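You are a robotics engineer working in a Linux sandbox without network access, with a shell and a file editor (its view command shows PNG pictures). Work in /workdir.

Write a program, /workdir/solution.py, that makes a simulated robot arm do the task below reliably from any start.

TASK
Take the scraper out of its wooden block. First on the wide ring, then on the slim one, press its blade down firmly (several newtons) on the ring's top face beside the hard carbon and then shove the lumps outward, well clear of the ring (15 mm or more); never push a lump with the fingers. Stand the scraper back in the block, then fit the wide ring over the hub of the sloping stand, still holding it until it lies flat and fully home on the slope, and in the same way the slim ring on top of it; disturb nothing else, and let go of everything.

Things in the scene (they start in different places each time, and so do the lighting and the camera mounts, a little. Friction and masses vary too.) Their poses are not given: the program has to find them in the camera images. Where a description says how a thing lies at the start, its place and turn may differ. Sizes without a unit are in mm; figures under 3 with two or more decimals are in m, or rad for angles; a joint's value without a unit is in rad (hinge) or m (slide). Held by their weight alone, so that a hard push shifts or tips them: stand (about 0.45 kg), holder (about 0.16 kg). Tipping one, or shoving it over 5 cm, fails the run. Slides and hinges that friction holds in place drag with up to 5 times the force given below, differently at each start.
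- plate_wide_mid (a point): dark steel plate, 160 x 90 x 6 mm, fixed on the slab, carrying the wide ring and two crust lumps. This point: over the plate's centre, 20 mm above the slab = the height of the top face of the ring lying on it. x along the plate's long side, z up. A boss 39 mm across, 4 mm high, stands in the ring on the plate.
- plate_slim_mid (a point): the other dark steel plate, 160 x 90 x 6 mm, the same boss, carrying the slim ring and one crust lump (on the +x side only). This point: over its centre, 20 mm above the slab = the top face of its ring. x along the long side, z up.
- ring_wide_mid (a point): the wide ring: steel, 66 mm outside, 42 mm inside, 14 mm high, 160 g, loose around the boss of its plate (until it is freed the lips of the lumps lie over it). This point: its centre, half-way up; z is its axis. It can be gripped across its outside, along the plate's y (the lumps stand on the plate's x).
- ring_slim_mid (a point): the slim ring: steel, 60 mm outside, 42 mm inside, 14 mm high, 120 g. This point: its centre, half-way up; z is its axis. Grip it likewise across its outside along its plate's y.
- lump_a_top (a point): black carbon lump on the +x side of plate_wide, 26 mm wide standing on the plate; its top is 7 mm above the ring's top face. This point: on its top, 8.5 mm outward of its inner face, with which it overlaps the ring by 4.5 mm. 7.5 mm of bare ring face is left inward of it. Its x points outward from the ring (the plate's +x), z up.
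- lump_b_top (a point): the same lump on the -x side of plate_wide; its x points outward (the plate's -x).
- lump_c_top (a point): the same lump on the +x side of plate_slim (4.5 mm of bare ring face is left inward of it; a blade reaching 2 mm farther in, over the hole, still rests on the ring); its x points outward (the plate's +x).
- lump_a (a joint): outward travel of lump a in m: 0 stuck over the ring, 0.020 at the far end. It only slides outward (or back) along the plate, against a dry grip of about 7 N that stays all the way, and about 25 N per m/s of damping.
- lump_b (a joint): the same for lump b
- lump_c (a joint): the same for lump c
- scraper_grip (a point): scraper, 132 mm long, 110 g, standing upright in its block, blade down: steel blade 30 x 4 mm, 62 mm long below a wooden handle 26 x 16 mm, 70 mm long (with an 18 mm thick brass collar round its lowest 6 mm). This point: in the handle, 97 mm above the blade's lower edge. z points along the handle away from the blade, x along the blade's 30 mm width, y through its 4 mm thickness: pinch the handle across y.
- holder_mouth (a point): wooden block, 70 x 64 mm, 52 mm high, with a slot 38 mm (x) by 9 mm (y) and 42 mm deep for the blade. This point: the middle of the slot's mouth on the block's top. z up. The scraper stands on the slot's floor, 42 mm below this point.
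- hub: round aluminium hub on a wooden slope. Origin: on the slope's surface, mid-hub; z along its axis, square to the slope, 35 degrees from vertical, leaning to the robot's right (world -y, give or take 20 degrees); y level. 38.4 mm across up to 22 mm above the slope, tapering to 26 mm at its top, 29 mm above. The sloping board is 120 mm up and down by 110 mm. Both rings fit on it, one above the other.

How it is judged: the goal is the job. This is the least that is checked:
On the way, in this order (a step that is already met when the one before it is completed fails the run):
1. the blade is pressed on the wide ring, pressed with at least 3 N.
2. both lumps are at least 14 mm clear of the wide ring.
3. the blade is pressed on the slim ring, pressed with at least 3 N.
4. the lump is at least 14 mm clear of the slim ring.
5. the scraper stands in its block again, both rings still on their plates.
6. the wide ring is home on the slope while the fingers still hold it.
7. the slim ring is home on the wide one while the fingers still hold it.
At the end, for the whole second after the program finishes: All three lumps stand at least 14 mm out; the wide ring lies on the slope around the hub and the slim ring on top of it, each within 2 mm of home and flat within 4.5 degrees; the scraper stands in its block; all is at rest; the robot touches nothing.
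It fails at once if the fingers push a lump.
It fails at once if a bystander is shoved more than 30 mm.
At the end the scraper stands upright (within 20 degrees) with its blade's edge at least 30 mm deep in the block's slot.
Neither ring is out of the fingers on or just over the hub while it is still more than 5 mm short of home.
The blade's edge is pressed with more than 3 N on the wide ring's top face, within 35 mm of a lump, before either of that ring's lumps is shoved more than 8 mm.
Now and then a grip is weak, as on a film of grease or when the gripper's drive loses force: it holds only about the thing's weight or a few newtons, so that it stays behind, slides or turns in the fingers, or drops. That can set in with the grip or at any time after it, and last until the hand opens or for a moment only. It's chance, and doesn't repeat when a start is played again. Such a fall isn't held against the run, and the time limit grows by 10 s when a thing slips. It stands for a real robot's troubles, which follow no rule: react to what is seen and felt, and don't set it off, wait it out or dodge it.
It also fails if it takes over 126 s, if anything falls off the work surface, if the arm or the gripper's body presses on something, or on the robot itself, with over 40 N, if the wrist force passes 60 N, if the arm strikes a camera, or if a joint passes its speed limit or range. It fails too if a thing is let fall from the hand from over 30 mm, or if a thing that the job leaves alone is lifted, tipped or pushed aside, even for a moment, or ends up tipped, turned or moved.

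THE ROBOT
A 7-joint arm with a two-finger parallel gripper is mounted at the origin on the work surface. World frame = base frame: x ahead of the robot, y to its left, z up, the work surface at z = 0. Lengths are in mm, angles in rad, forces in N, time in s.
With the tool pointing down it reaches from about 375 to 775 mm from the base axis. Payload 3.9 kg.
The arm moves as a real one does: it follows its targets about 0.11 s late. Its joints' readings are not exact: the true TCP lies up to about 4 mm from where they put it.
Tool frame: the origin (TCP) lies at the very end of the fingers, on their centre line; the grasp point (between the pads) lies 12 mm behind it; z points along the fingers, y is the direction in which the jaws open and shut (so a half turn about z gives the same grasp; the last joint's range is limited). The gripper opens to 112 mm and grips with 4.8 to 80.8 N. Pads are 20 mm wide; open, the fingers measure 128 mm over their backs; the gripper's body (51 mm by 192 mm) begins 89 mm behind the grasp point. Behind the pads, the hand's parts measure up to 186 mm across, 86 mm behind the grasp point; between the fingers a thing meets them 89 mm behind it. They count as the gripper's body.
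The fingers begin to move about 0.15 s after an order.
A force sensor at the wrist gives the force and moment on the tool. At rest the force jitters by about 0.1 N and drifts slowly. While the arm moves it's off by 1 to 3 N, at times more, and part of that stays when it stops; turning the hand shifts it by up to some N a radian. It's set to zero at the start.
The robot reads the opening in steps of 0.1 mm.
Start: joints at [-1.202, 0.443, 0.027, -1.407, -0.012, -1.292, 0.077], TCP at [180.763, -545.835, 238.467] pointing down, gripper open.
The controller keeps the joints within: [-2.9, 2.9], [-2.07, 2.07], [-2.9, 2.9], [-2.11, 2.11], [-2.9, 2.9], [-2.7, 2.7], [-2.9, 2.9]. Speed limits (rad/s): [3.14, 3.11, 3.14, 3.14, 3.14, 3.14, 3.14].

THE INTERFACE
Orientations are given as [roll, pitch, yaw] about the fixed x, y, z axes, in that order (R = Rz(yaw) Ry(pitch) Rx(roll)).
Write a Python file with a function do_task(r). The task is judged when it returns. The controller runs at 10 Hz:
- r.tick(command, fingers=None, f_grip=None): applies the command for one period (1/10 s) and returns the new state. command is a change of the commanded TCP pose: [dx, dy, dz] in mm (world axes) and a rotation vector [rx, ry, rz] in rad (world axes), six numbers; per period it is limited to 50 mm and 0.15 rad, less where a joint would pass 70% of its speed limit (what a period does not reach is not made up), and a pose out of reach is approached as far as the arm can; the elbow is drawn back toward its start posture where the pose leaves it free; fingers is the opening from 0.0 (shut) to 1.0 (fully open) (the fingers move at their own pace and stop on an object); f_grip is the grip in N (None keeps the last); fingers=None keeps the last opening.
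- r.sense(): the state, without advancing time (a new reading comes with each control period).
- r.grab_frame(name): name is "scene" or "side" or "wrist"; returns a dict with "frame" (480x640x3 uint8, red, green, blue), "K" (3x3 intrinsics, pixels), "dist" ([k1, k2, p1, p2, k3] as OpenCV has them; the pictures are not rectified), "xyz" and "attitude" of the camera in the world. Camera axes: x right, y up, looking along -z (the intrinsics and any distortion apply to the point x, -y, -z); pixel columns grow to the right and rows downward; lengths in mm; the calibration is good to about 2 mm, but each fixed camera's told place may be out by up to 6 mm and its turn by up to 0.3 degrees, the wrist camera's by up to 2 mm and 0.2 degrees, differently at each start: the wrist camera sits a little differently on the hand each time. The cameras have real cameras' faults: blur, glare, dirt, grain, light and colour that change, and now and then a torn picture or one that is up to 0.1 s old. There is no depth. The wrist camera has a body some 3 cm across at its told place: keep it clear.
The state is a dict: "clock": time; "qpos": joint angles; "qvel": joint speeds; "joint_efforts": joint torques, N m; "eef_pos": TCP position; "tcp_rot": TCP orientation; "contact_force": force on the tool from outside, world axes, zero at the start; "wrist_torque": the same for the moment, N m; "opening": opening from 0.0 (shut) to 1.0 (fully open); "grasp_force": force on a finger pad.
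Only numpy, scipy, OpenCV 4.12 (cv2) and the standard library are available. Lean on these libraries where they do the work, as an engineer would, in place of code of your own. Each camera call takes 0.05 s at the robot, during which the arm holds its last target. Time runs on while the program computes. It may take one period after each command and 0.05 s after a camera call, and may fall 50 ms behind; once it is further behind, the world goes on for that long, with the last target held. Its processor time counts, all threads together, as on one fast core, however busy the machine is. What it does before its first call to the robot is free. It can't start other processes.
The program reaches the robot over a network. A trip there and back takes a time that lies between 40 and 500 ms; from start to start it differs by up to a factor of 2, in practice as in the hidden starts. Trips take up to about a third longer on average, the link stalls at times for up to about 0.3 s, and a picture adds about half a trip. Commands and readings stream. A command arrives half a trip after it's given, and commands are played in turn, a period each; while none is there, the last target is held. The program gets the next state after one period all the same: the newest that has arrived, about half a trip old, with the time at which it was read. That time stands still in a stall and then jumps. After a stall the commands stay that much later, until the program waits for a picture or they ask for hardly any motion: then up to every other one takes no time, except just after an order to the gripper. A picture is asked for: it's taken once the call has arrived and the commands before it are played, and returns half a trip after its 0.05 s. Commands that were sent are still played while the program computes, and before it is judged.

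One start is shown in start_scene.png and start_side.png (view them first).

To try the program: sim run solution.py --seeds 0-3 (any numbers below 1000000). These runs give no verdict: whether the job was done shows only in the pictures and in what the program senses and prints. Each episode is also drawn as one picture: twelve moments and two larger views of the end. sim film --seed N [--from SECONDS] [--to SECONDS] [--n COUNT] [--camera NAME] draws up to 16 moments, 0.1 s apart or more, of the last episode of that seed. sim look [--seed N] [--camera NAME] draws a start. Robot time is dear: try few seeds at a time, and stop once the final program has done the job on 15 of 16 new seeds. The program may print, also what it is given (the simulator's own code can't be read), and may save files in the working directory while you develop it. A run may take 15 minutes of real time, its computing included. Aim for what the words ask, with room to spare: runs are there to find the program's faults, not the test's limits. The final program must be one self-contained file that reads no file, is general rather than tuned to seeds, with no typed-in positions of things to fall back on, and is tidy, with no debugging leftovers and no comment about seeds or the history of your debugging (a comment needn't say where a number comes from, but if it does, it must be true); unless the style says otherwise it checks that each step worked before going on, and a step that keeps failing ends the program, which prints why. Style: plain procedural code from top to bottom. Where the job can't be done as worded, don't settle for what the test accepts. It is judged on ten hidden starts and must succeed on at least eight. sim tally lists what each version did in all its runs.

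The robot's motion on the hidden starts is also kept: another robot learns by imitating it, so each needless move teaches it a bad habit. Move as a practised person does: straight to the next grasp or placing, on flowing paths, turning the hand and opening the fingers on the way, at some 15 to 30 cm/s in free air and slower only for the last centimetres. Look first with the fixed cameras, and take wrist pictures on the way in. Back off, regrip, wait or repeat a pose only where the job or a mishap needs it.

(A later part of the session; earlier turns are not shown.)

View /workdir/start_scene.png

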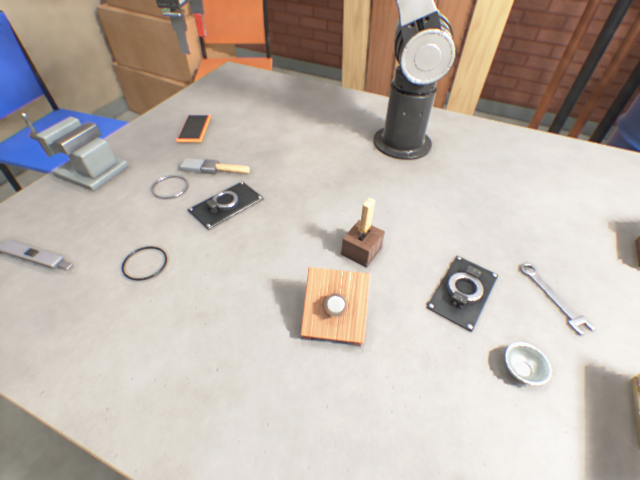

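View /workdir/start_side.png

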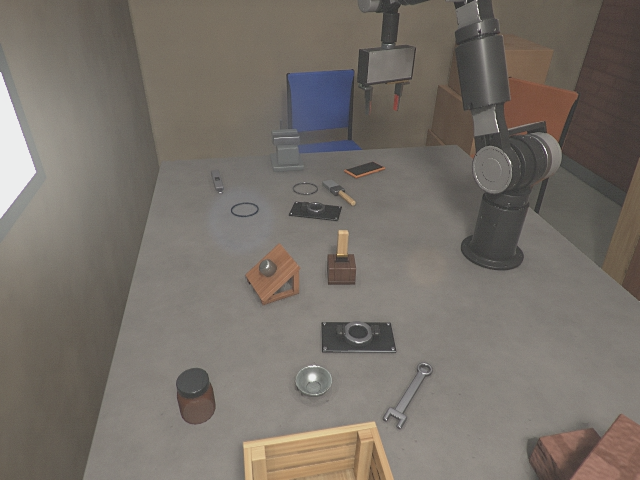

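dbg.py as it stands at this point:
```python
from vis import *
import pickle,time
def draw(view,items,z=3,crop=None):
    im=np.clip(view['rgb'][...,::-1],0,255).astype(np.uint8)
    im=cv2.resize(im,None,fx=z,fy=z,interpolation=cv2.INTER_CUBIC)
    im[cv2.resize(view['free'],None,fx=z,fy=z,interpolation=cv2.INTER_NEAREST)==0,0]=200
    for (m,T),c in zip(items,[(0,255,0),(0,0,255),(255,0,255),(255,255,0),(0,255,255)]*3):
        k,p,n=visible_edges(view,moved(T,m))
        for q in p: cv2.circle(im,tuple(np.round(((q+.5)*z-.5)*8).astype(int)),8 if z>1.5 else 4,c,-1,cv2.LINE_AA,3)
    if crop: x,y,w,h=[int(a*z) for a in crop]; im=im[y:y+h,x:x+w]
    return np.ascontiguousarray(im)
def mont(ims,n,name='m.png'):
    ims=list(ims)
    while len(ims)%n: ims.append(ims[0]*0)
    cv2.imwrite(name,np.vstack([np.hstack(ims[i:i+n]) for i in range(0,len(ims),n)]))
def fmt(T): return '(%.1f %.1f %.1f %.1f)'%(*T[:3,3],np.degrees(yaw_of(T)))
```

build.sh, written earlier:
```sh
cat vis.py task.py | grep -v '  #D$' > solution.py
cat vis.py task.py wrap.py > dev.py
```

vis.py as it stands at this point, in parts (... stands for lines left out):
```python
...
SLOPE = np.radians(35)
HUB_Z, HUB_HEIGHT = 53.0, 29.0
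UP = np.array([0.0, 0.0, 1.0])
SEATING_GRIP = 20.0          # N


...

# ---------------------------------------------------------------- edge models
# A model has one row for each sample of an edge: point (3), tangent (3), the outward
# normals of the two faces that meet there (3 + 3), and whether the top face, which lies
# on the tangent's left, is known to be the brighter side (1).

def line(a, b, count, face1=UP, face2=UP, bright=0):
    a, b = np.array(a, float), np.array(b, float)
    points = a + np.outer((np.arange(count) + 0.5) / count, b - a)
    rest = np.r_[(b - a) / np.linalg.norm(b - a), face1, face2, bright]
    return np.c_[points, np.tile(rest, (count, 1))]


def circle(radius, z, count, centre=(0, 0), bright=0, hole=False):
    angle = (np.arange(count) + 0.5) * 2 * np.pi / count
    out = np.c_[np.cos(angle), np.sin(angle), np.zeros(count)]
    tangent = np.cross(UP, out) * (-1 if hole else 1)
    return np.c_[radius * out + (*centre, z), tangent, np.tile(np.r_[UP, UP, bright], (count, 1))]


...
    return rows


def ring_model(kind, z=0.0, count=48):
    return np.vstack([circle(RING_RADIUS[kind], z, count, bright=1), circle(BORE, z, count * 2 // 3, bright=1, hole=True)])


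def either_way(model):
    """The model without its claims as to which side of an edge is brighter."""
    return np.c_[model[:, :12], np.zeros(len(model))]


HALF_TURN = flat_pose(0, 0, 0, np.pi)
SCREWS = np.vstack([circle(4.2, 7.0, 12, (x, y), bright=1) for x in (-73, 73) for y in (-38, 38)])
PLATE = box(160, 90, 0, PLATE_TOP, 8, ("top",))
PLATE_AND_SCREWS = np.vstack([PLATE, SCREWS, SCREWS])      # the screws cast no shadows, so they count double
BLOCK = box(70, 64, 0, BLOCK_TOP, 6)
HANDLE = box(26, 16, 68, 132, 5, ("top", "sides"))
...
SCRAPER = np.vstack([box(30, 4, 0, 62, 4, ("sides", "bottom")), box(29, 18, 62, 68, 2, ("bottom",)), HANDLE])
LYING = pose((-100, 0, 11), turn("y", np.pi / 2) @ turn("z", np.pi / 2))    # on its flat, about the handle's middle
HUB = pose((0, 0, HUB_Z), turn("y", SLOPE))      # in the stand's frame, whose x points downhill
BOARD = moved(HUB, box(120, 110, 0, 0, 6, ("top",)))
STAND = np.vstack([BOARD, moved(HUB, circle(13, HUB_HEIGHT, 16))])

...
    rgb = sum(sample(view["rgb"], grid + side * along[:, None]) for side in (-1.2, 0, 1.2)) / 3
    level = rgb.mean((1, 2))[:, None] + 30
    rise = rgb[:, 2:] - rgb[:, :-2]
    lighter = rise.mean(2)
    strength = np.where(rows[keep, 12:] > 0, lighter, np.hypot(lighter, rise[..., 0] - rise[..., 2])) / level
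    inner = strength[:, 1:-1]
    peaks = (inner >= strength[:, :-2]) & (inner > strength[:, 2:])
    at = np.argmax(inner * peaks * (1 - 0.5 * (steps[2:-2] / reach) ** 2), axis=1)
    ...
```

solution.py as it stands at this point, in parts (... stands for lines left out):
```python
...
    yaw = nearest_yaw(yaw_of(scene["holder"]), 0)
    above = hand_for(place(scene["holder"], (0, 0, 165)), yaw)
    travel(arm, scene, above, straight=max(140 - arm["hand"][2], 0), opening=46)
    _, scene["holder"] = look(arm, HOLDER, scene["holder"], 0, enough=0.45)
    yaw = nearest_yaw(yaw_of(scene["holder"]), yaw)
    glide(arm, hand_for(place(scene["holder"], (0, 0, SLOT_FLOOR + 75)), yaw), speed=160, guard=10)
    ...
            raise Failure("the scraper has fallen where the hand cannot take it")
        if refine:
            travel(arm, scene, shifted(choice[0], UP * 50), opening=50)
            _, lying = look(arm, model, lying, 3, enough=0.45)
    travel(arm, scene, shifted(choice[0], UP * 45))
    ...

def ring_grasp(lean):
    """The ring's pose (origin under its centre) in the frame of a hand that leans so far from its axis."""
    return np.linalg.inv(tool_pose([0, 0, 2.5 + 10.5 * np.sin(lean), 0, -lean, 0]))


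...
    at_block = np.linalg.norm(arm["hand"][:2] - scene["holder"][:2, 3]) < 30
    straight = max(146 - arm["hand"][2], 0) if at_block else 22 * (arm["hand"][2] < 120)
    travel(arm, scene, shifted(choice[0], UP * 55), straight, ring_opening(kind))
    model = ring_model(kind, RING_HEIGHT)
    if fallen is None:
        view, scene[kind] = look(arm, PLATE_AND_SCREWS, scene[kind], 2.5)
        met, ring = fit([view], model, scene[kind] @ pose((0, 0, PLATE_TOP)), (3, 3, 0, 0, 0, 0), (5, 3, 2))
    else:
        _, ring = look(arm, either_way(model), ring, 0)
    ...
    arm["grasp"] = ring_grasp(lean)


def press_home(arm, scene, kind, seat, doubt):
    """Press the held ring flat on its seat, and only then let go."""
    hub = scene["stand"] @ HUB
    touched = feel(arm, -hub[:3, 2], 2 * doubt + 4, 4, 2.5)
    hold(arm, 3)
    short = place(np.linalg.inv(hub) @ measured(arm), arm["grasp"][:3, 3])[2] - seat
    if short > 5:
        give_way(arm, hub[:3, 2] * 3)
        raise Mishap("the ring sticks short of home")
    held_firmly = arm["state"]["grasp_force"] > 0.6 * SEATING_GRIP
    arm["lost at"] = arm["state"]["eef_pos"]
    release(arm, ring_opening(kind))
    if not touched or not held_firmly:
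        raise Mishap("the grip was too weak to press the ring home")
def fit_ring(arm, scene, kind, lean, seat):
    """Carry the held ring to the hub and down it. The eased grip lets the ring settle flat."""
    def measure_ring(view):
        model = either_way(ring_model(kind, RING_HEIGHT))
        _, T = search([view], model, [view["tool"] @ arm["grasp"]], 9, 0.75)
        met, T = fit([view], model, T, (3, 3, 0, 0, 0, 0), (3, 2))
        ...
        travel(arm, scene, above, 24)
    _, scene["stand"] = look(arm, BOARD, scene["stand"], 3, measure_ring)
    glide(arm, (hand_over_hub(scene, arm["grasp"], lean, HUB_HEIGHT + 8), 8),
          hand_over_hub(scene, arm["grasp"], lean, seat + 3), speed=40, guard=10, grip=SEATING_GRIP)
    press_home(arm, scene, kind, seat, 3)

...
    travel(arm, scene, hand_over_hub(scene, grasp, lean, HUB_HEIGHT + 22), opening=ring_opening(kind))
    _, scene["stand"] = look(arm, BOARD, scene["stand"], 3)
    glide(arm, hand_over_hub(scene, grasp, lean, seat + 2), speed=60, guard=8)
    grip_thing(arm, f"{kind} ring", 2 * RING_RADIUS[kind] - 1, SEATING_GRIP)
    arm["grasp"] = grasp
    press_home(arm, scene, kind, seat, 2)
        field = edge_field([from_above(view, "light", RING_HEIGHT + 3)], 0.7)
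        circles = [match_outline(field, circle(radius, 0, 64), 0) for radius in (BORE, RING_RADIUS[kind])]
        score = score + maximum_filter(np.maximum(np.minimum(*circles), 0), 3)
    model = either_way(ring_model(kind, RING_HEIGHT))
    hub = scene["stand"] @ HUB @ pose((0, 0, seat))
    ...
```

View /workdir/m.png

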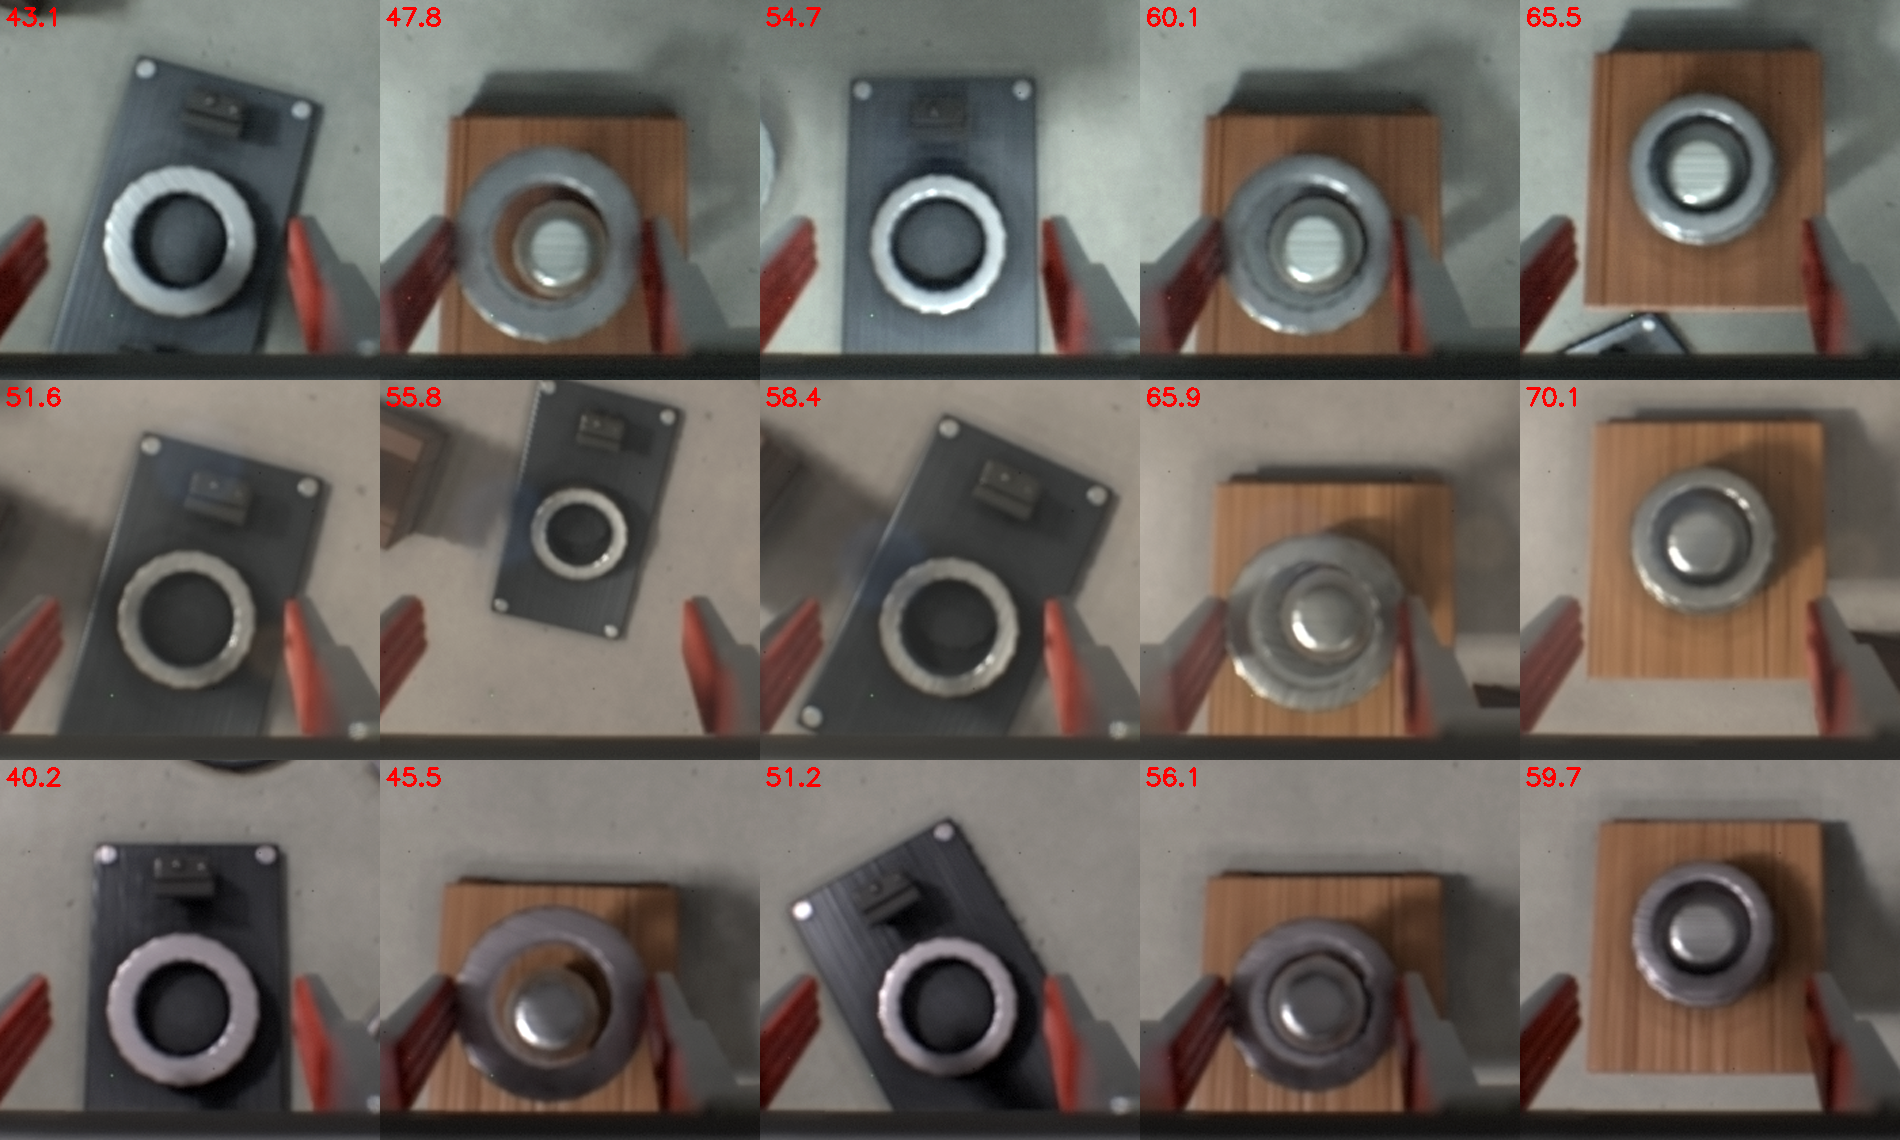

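```bash
cd /workdir; cat > rep.py <<'E'
exec(open('/workdir/solution.py').read())
from dbg import draw,mont,fmt
import pickle,sys
np.set_printoptions(suppress=True,linewidth=200,precision=2)
class Fake:
    def __init__(s,p): s.p=p
    def grab_frame(s,n): return s.p[1]
    def sense(s): return s.p[2]
    def tick(s,*a): return s.p[2]
def load_run(path):
    log,pics=pickle.load(open(path,'rb'))
    class F2:
        i=0
        def grab_frame(s,n): s.i+=1; return pics[s.i-1][1]
    scene=first_look(F2())
    W=[p for p in pics if p[0]=='wrist']
    arm=connect(Fake(W[0]));calibrate_wrist_camera(arm)
    V=[]
    for p in W[1:]:
        arm['r']=Fake(p);arm['state']=p[2];v=wrist_view(arm);v['t']=p[2]['clock'];v['gap']=gap(arm);v['i']=p[3];v['who']=log[p[3]-1][4];V.append(v)
    return log,pics,scene,arm,V
E
cat > t7.py <<'E'
exec(open('rep.py').read())
ims=[]
for path in sys.argv[1:]:
    log,pics,scene,arm,V=load_run(path);lean=lean_needed(scene);print(path,np.degrees(lean))
    for v in V[4:]:
        if 'take_ring' in v['who']:
            k=min(RING_RADIUS,key=lambda k:np.linalg.norm(scene[k][:2,3]-v['tool'][:2,3]))
            T=search([v],PLATE_AND_SCREWS,[scene[k]@flat_pose(0,0,0,a) for a in np.radians([-2,0,2])],18,1.5)[1]
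            print(' plate',*[fmt(fit([v],m,T,(10,10,10,0,0,.1))[1]) for m in (PLATE_AND_SCREWS,SCREWS,PLATE,ring_model(k,20))])
        elif 'fit_ring' in v['who'] or v is V[-1]:
            items=[]
            if v is not V[-1]:
                k='wide' if v['gap']>62 else 'slim';g=v['tool']@ring_grasp(lean);m=either_way(ring_model(k,14))
                T=fit([v],m,search([v],m,[g],9,.75)[1],(3,3,0,0,0,0),(3,2))[1];items=[(m,T)]
                v2=dict(v,free=v['free'].copy())
                cover(v2, place(T, np.vstack([circle(RING_RADIUS[k] + 2, z, 24)[:, :3] for z in (0, RING_HEIGHT)])))
            else: v2=dict(v,free=v['free'].copy())
            S=search([v2],BOARD,[scene['stand']@flat_pose(0,0,0,a) for a in np.radians([-4,-2,0,2,4])],18,1.5)[1]
            S=fit([v2],BOARD,S,(10,10,3,0,0,.1))[1]
            print(' stand',fmt(S),fmt(fit([v2],BOARD,S,(10,10,10,0,0,.1))[1]))
            ims.append(draw(v,items+[(STAND,S)],2.5,(170,140,240,240)))
mont(ims,3)
E
python3 t7.py runs/r23124433729.pkl runs/r23148063898.pkl runs/r23120376405.pkl
```

View /workdir/m.png

```text
runs/r23124433729.pkl 22.5
 plate (463.0 -121.8 -0.4 38.3) (463.0 -122.4 1.6 38.4) (463.5 -120.7 -4.8 38.5) (463.0 -122.3 -2.6 38.5)
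 stand (682.7 -129.3 1.3 8.9) (682.7 -129.3 1.3 9.0)
 plate (551.1 356.5 -0.5 -26.2) (550.8 356.7 0.6 -26.3) (551.2 356.5 -0.8 -26.3) (551.8 356.6 -3.4 -27.3)
 stand (680.8 -130.0 1.5 8.7) (680.8 -130.0 1.5 8.7)
 stand (679.7 -131.0 -0.6 8.4) (679.7 -131.0 -0.7 8.4)
runs/r23148063898.pkl 22.5
 plate (568.0 260.1 -0.1 -3.1) (568.2 260.2 0.2 -3.2) (567.2 260.0 0.5 -3.2) (568.3 260.3 -2.7 -2.7)
 stand (672.1 23.3 1.6 -5.9) (672.2 23.3 1.8 -5.8)
 plate (512.5 -194.7 0.3 -9.5) (512.7 -194.4 0.4 -9.7) (513.7 -195.8 -6.4 -9.8) (512.8 -194.5 -2.6 -8.8)
 plate (512.6 -194.3 0.8 -9.7) (512.7 -194.2 1.0 -9.7) (513.9 -195.7 -6.1 -9.8) (509.5 -193.7 -10.1 -8.8)
 stand (672.5 21.2 0.8 -6.3) (672.5 21.2 0.9 -6.2)
 stand (672.5 21.0 1.4 -6.2) (672.5 21.0 1.5 -6.2)
runs/r23120376405.pkl 25.0
 plate (525.2 -322.6 -2.3 2.8) (524.7 -322.4 0.3 2.6) (525.1 -322.1 -4.9 2.9) (524.9 -322.8 -3.1 2.9)
 stand (700.5 124.2 -0.5 -18.6) (700.5 124.3 -0.6 -18.6)
 plate (373.3 305.8 2.7 -5.5) (374.1 306.4 1.1 -5.9) (371.9 305.6 4.8 -5.6) (374.0 306.4 -2.5 -5.4)
 stand (702.8 123.9 -1.1 -18.9) (702.7 123.9 -1.2 -18.9)
 stand (702.2 123.0 4.0 -18.6) (702.2 122.9 4.0 -18.6)
```

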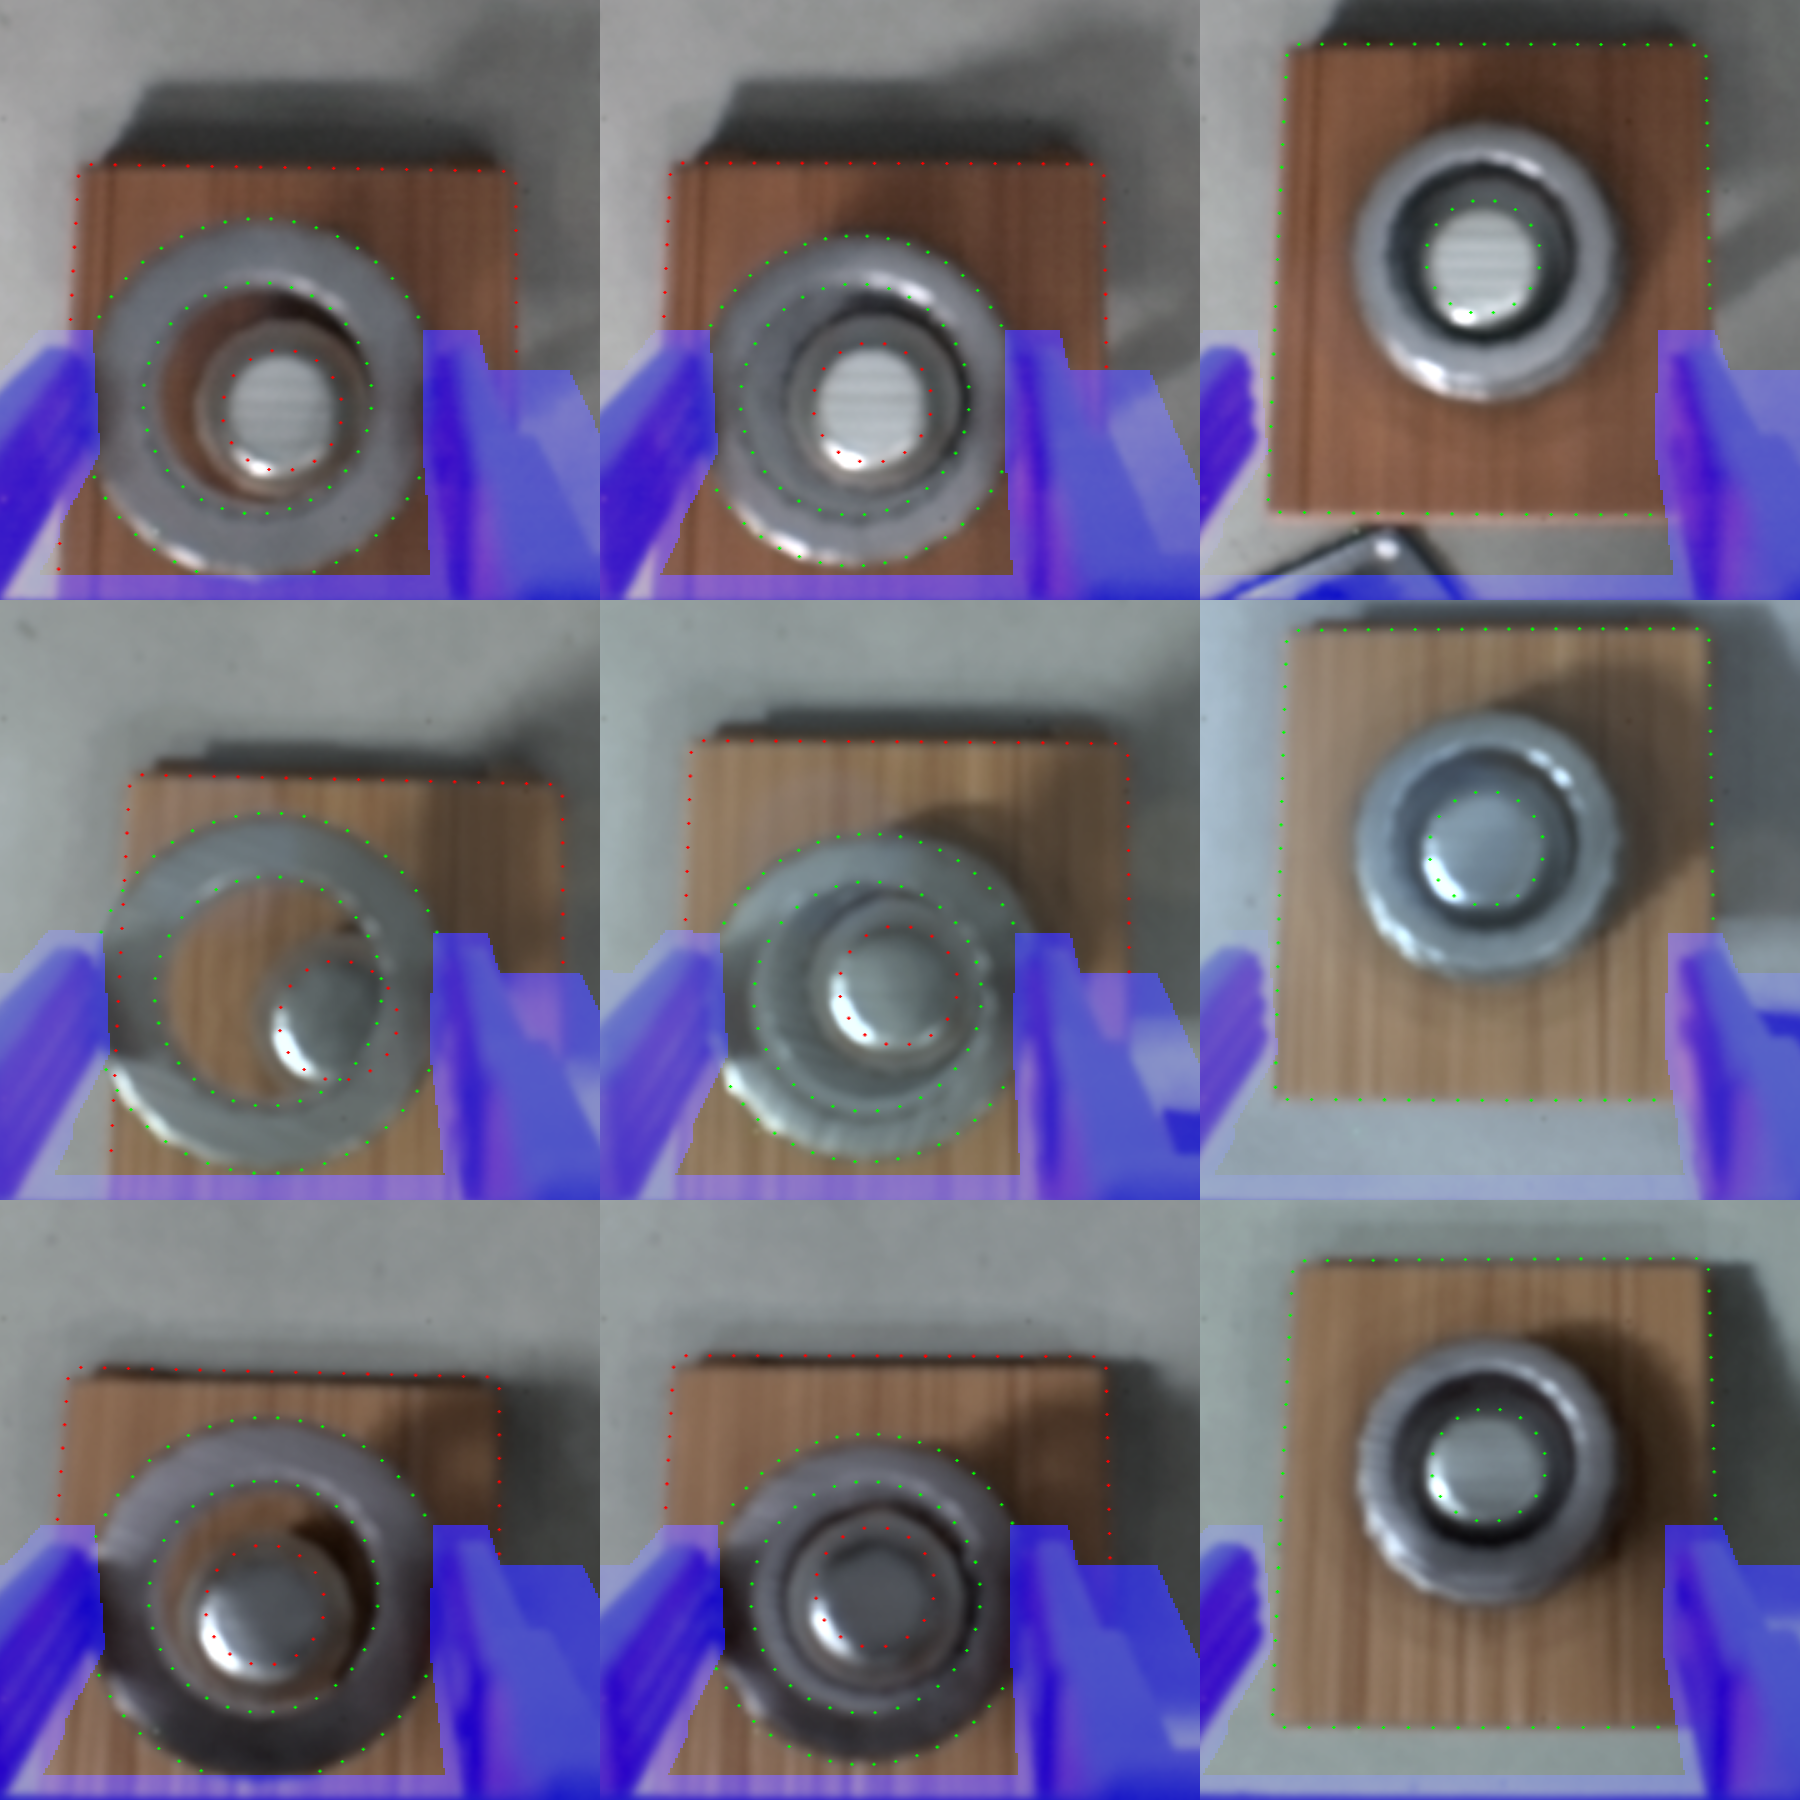

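```bash
cd /workdir; python3 - <<'E'
s=open('vis.py').read()
s=s.replace('''# normals of the two faces that meet there (3 + 3), and whether the top face, which lies
# on the tangent's left, is known to be the brighter side (1).
''','''# normals of the two faces that meet there (3 + 3), and what is known of the top face, which
# lies on the tangent's left, against its surroundings (1).

UNKNOWN, BRIGHTER, WOODEN = 0, 1, 2

''')
s=s.replace('face2=UP, bright=0)','face2=UP, contrast=UNKNOWN)').replace('face1, face2, bright]','face1, face2, contrast]')
s=s.replace('centre=(0, 0), bright=0,','centre=(0, 0), contrast=UNKNOWN,').replace('UP, UP, bright]','UP, UP, contrast]').replace('bright=1','contrast=BRIGHTER')
s=s.replace('''def either_way(model):
    """The model without its claims as to which side of an edge is brighter."""
    return np.c_[model[:, :12], np.zeros(len(model))]
''','''def with_contrast(model, contrast):
    return np.c_[model[:, :12], np.full(len(model), contrast)]
''')
s=s.replace('BOARD = moved(HUB, box(120, 110, 0, 0, 6, ("top",)))','BOARD = with_contrast(moved(HUB, box(120, 110, 0, 0, 4, ("top",))), WOODEN)')
s=s.replace('''    lighter = rise.mean(2)
    strength = np.where(rows[keep, 12:] > 0, lighter, np.hypot(lighter, rise[..., 0] - rise[..., 2])) / level
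''','''    lighter, warmer = rise.mean(2), rise[..., 0] - rise[..., 2]
    strength = np.choose(rows[keep, 12:].astype(int), [np.hypot(lighter, warmer), lighter, warmer]) / level
''')
s=s.replace('''    return np.vstack([circle(RING_RADIUS[kind], z, count, contrast=BRIGHTER), circle(BORE, z, count * 2 // 3, contrast=BRIGHTER, hole=True)])''','''    return np.vstack([circle(RING_RADIUS[kind], z, count), circle(BORE, z, count * 2 // 3, hole=True)])''')
s=s.replace('def ring_model(kind, z=0.0, count=48):','def ring_model(kind, z=RING_HEIGHT, count=48):')
s=s.replace('''PLATE_AND_SCREWS = np.vstack([PLATE, SCREWS, SCREWS])      # the screws cast no shadows, so they count double''','PLATE_AND_SCREWS = np.vstack([PLATE, SCREWS])')
open('vis.py','w').write(s)
s=open('task.py').read()
s=s.replace('either_way(ring_model(kind, RING_HEIGHT))','ring_model(kind)').replace('either_way(model)','model').replace('ring_model(kind, RING_HEIGHT)','ring_model(kind)')
s=s.replace('met, ring = fit([view], model, scene','met, ring = fit([view], with_contrast(model, BRIGHTER), scene')
s=s.replace('''        print("look %.2f"''','''        if model is PLATE_AND_SCREWS:      # shadows shift a plate's outline, but not its screws
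            screws_met, by_screws = fit([view], SCREWS, T, (3, 3, z_slack, 0, 0, 0.02), (3, 2))
            print("screws %.2f" % screws_met, (by_screws - T)[:3, 3].round(1))  #D
            T = by_screws if screws_met > 0.65 else T
        print("look %.2f"''')
s=s.replace('enough=0.45','enough=0.4')
s=s.replace('''    return np.linalg.inv(tool_pose([0, 0, 2.5 + 10.5 * np.sin(lean), 0, -lean, 0]))''','''    dip = 10 * np.sin(lean)        # of the pads' lower corner, which is brought nearer to the ring's middle
    return np.linalg.inv(tool_pose([dip, 0, 2 + dip, 0, -lean, 0]))''')
a=s.index('def press_home');b=s.index('    print("seat"')
s=s[:a]+'''def press_home(arm, scene, kind, seat, doubt):
    """Press the held ring on to its seat until it goes no farther, and only then let go."""
    hub = scene["stand"] @ HUB
    step(arm, arm["hand"], grip=SEATING_GRIP)
    for _ in range(3):
        touched = feel(arm, -hub[:3, 2], 2 * doubt + 5, 4, 5)
        before = arm["state"]["eef_pos"]
        hold(arm, 3)
        if not touched or (before - arm["state"]["eef_pos"]) @ hub[:3, 2] < 0.6 and load(arm) @ hub[:3, 2] > 5:
            break
    short = place(np.linalg.inv(hub) @ measured(arm), arm["grasp"][:3, 3])[2] - seat
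'''+s[b:]
s=s.replace('speed=40, guard=10, grip=SEATING_GRIP)','speed=40, guard=10, grip=20)').replace('''2 * RING_RADIUS[kind] - 1, SEATING_GRIP)''','''2 * RING_RADIUS[kind] - 1, 20)''')
s=s.replace('if short > 5:','if short > 6:')
open('task.py','w').write(s)
E
sed -i 's/^SEATING_GRIP = 20.0          # N/SEATING_GRIP = 12.0          # N; light enough to let a ring turn flat between the pads/' vis.py; sed -i 's/either_way(ring_model(k,14))/ring_model(k)/' t7.py; sh build.sh
cat > t8.py <<'E'
exec(open('rep.py').read())
rng=np.random.default_rng(0);ims=[]
import time
for path in sys.argv[1:]:
    log,pics,scene,arm,V=load_run(path)
    for v in V[1:4]:
        true=pose((0,0,75),turn('x',np.pi));out=[]
        for dz,p in [(0,0),(-20,0),(10,0),(0,8),(-10,-8)]:
            # nominal differs from the truth
            arm['grasp']=pose((0,0,-20))@pose(rotation=turn('y',np.radians(p)))@pose((0,0,20+dz))@true
            t=time.time();g=scraper_in_hand(arm,v);d=np.linalg.inv(true)@g
            out.append('[%.1f %.1f %.1f]'%(d[0,3],d[2,3],np.degrees(np.arcsin(d[0,2]))))
        print(*out,'%.2fs'%(time.time()-t)); ims.append(draw(v,[(SCRAPER,v['tool']@g)],3,(220,200,130,180)))
mont(ims,5,'m2.png')
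E
R="runs/r23124433729.pkl runs/r23148063898.pkl runs/r23120376405.pkl"; python3 t7.py $R | grep -v plate; python3 t8.py $R
```

View /workdir/m.png

View /workdir/m2.png

```text
runs/r23124433729.pkl 25.0
 stand (682.4 -129.3 -0.1 9.1) (682.4 -129.3 -0.1 9.1)
 stand (680.4 -129.8 1.0 8.5) (680.4 -129.7 1.1 8.5)
 stand (680.1 -131.4 2.8 9.1) (680.1 -131.4 2.9 9.1)
runs/r23148063898.pkl 22.5
 stand (673.3 23.3 1.9 -6.0) (673.4 23.3 2.0 -5.9)
 stand (674.0 21.3 1.1 -6.2) (674.0 21.3 1.2 -6.2)
 stand (675.1 20.4 4.2 -5.8) (675.1 20.4 4.2 -5.8)
runs/r23120376405.pkl 25.0
 stand (699.6 124.2 0.8 -18.3) (699.6 124.2 0.8 -18.3)
 stand (702.4 123.6 0.8 -18.7) (702.4 123.6 0.8 -18.7)
 stand (701.5 123.2 3.0 -19.1) (701.5 123.2 3.0 -19.1)
[5.3 -2.3 -3.6] [4.9 -3.9 -3.8] [5.0 -4.0 -3.8] [5.3 -3.1 -3.9] [3.9 3.8 -0.9] 0.04s
[1.7 -1.8 -0.4] [1.1 -5.2 -0.7] [-0.1 -10.5 -1.1] [0.9 -6.8 -1.1] [-6.0 -34.2 -2.2] 0.04s
[0.5 -3.4 0.3] [0.3 -4.1 0.4] [0.2 -4.7 0.3] [10.0 -4.0 -8.0] [-15.1 -38.0 4.9] 0.03s
[3.5 -4.9 -2.2] [3.7 -3.2 -2.0] [3.6 -4.8 -2.2] [21.7 14.9 -11.1] [4.0 -0.7 -1.6] 0.04s
[1.6 -7.3 -0.9] [2.1 -4.9 -0.8] [1.6 -6.9 -0.9] [1.7 -7.5 -1.0] [3.3 -5.5 -2.1] 0.03s
[-14.4 -36.3 5.4] [-12.9 -32.5 5.1] [-14.6 -38.0 5.2] [-17.8 -46.4 5.9] [-15.8 -41.1 5.4] 0.03s
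[1.1 -2.6 -0.5] [1.0 -3.1 -0.5] [1.2 -2.8 -0.4] [1.0 -3.3 -0.5] [1.2 -2.7 -0.4] 0.03s
[1.7 0.4 -0.5] [1.8 1.2 -0.2] [1.4 -1.2 -0.6] [2.6 3.7 -2.4] [1.7 0.8 -0.3] 0.03s
[1.0 -0.7 -1.0] [0.3 -4.0 -0.9] [0.4 -3.7 -1.0] [0.7 -2.7 -1.2] [0.8 -1.8 -1.0] 0.03s
```

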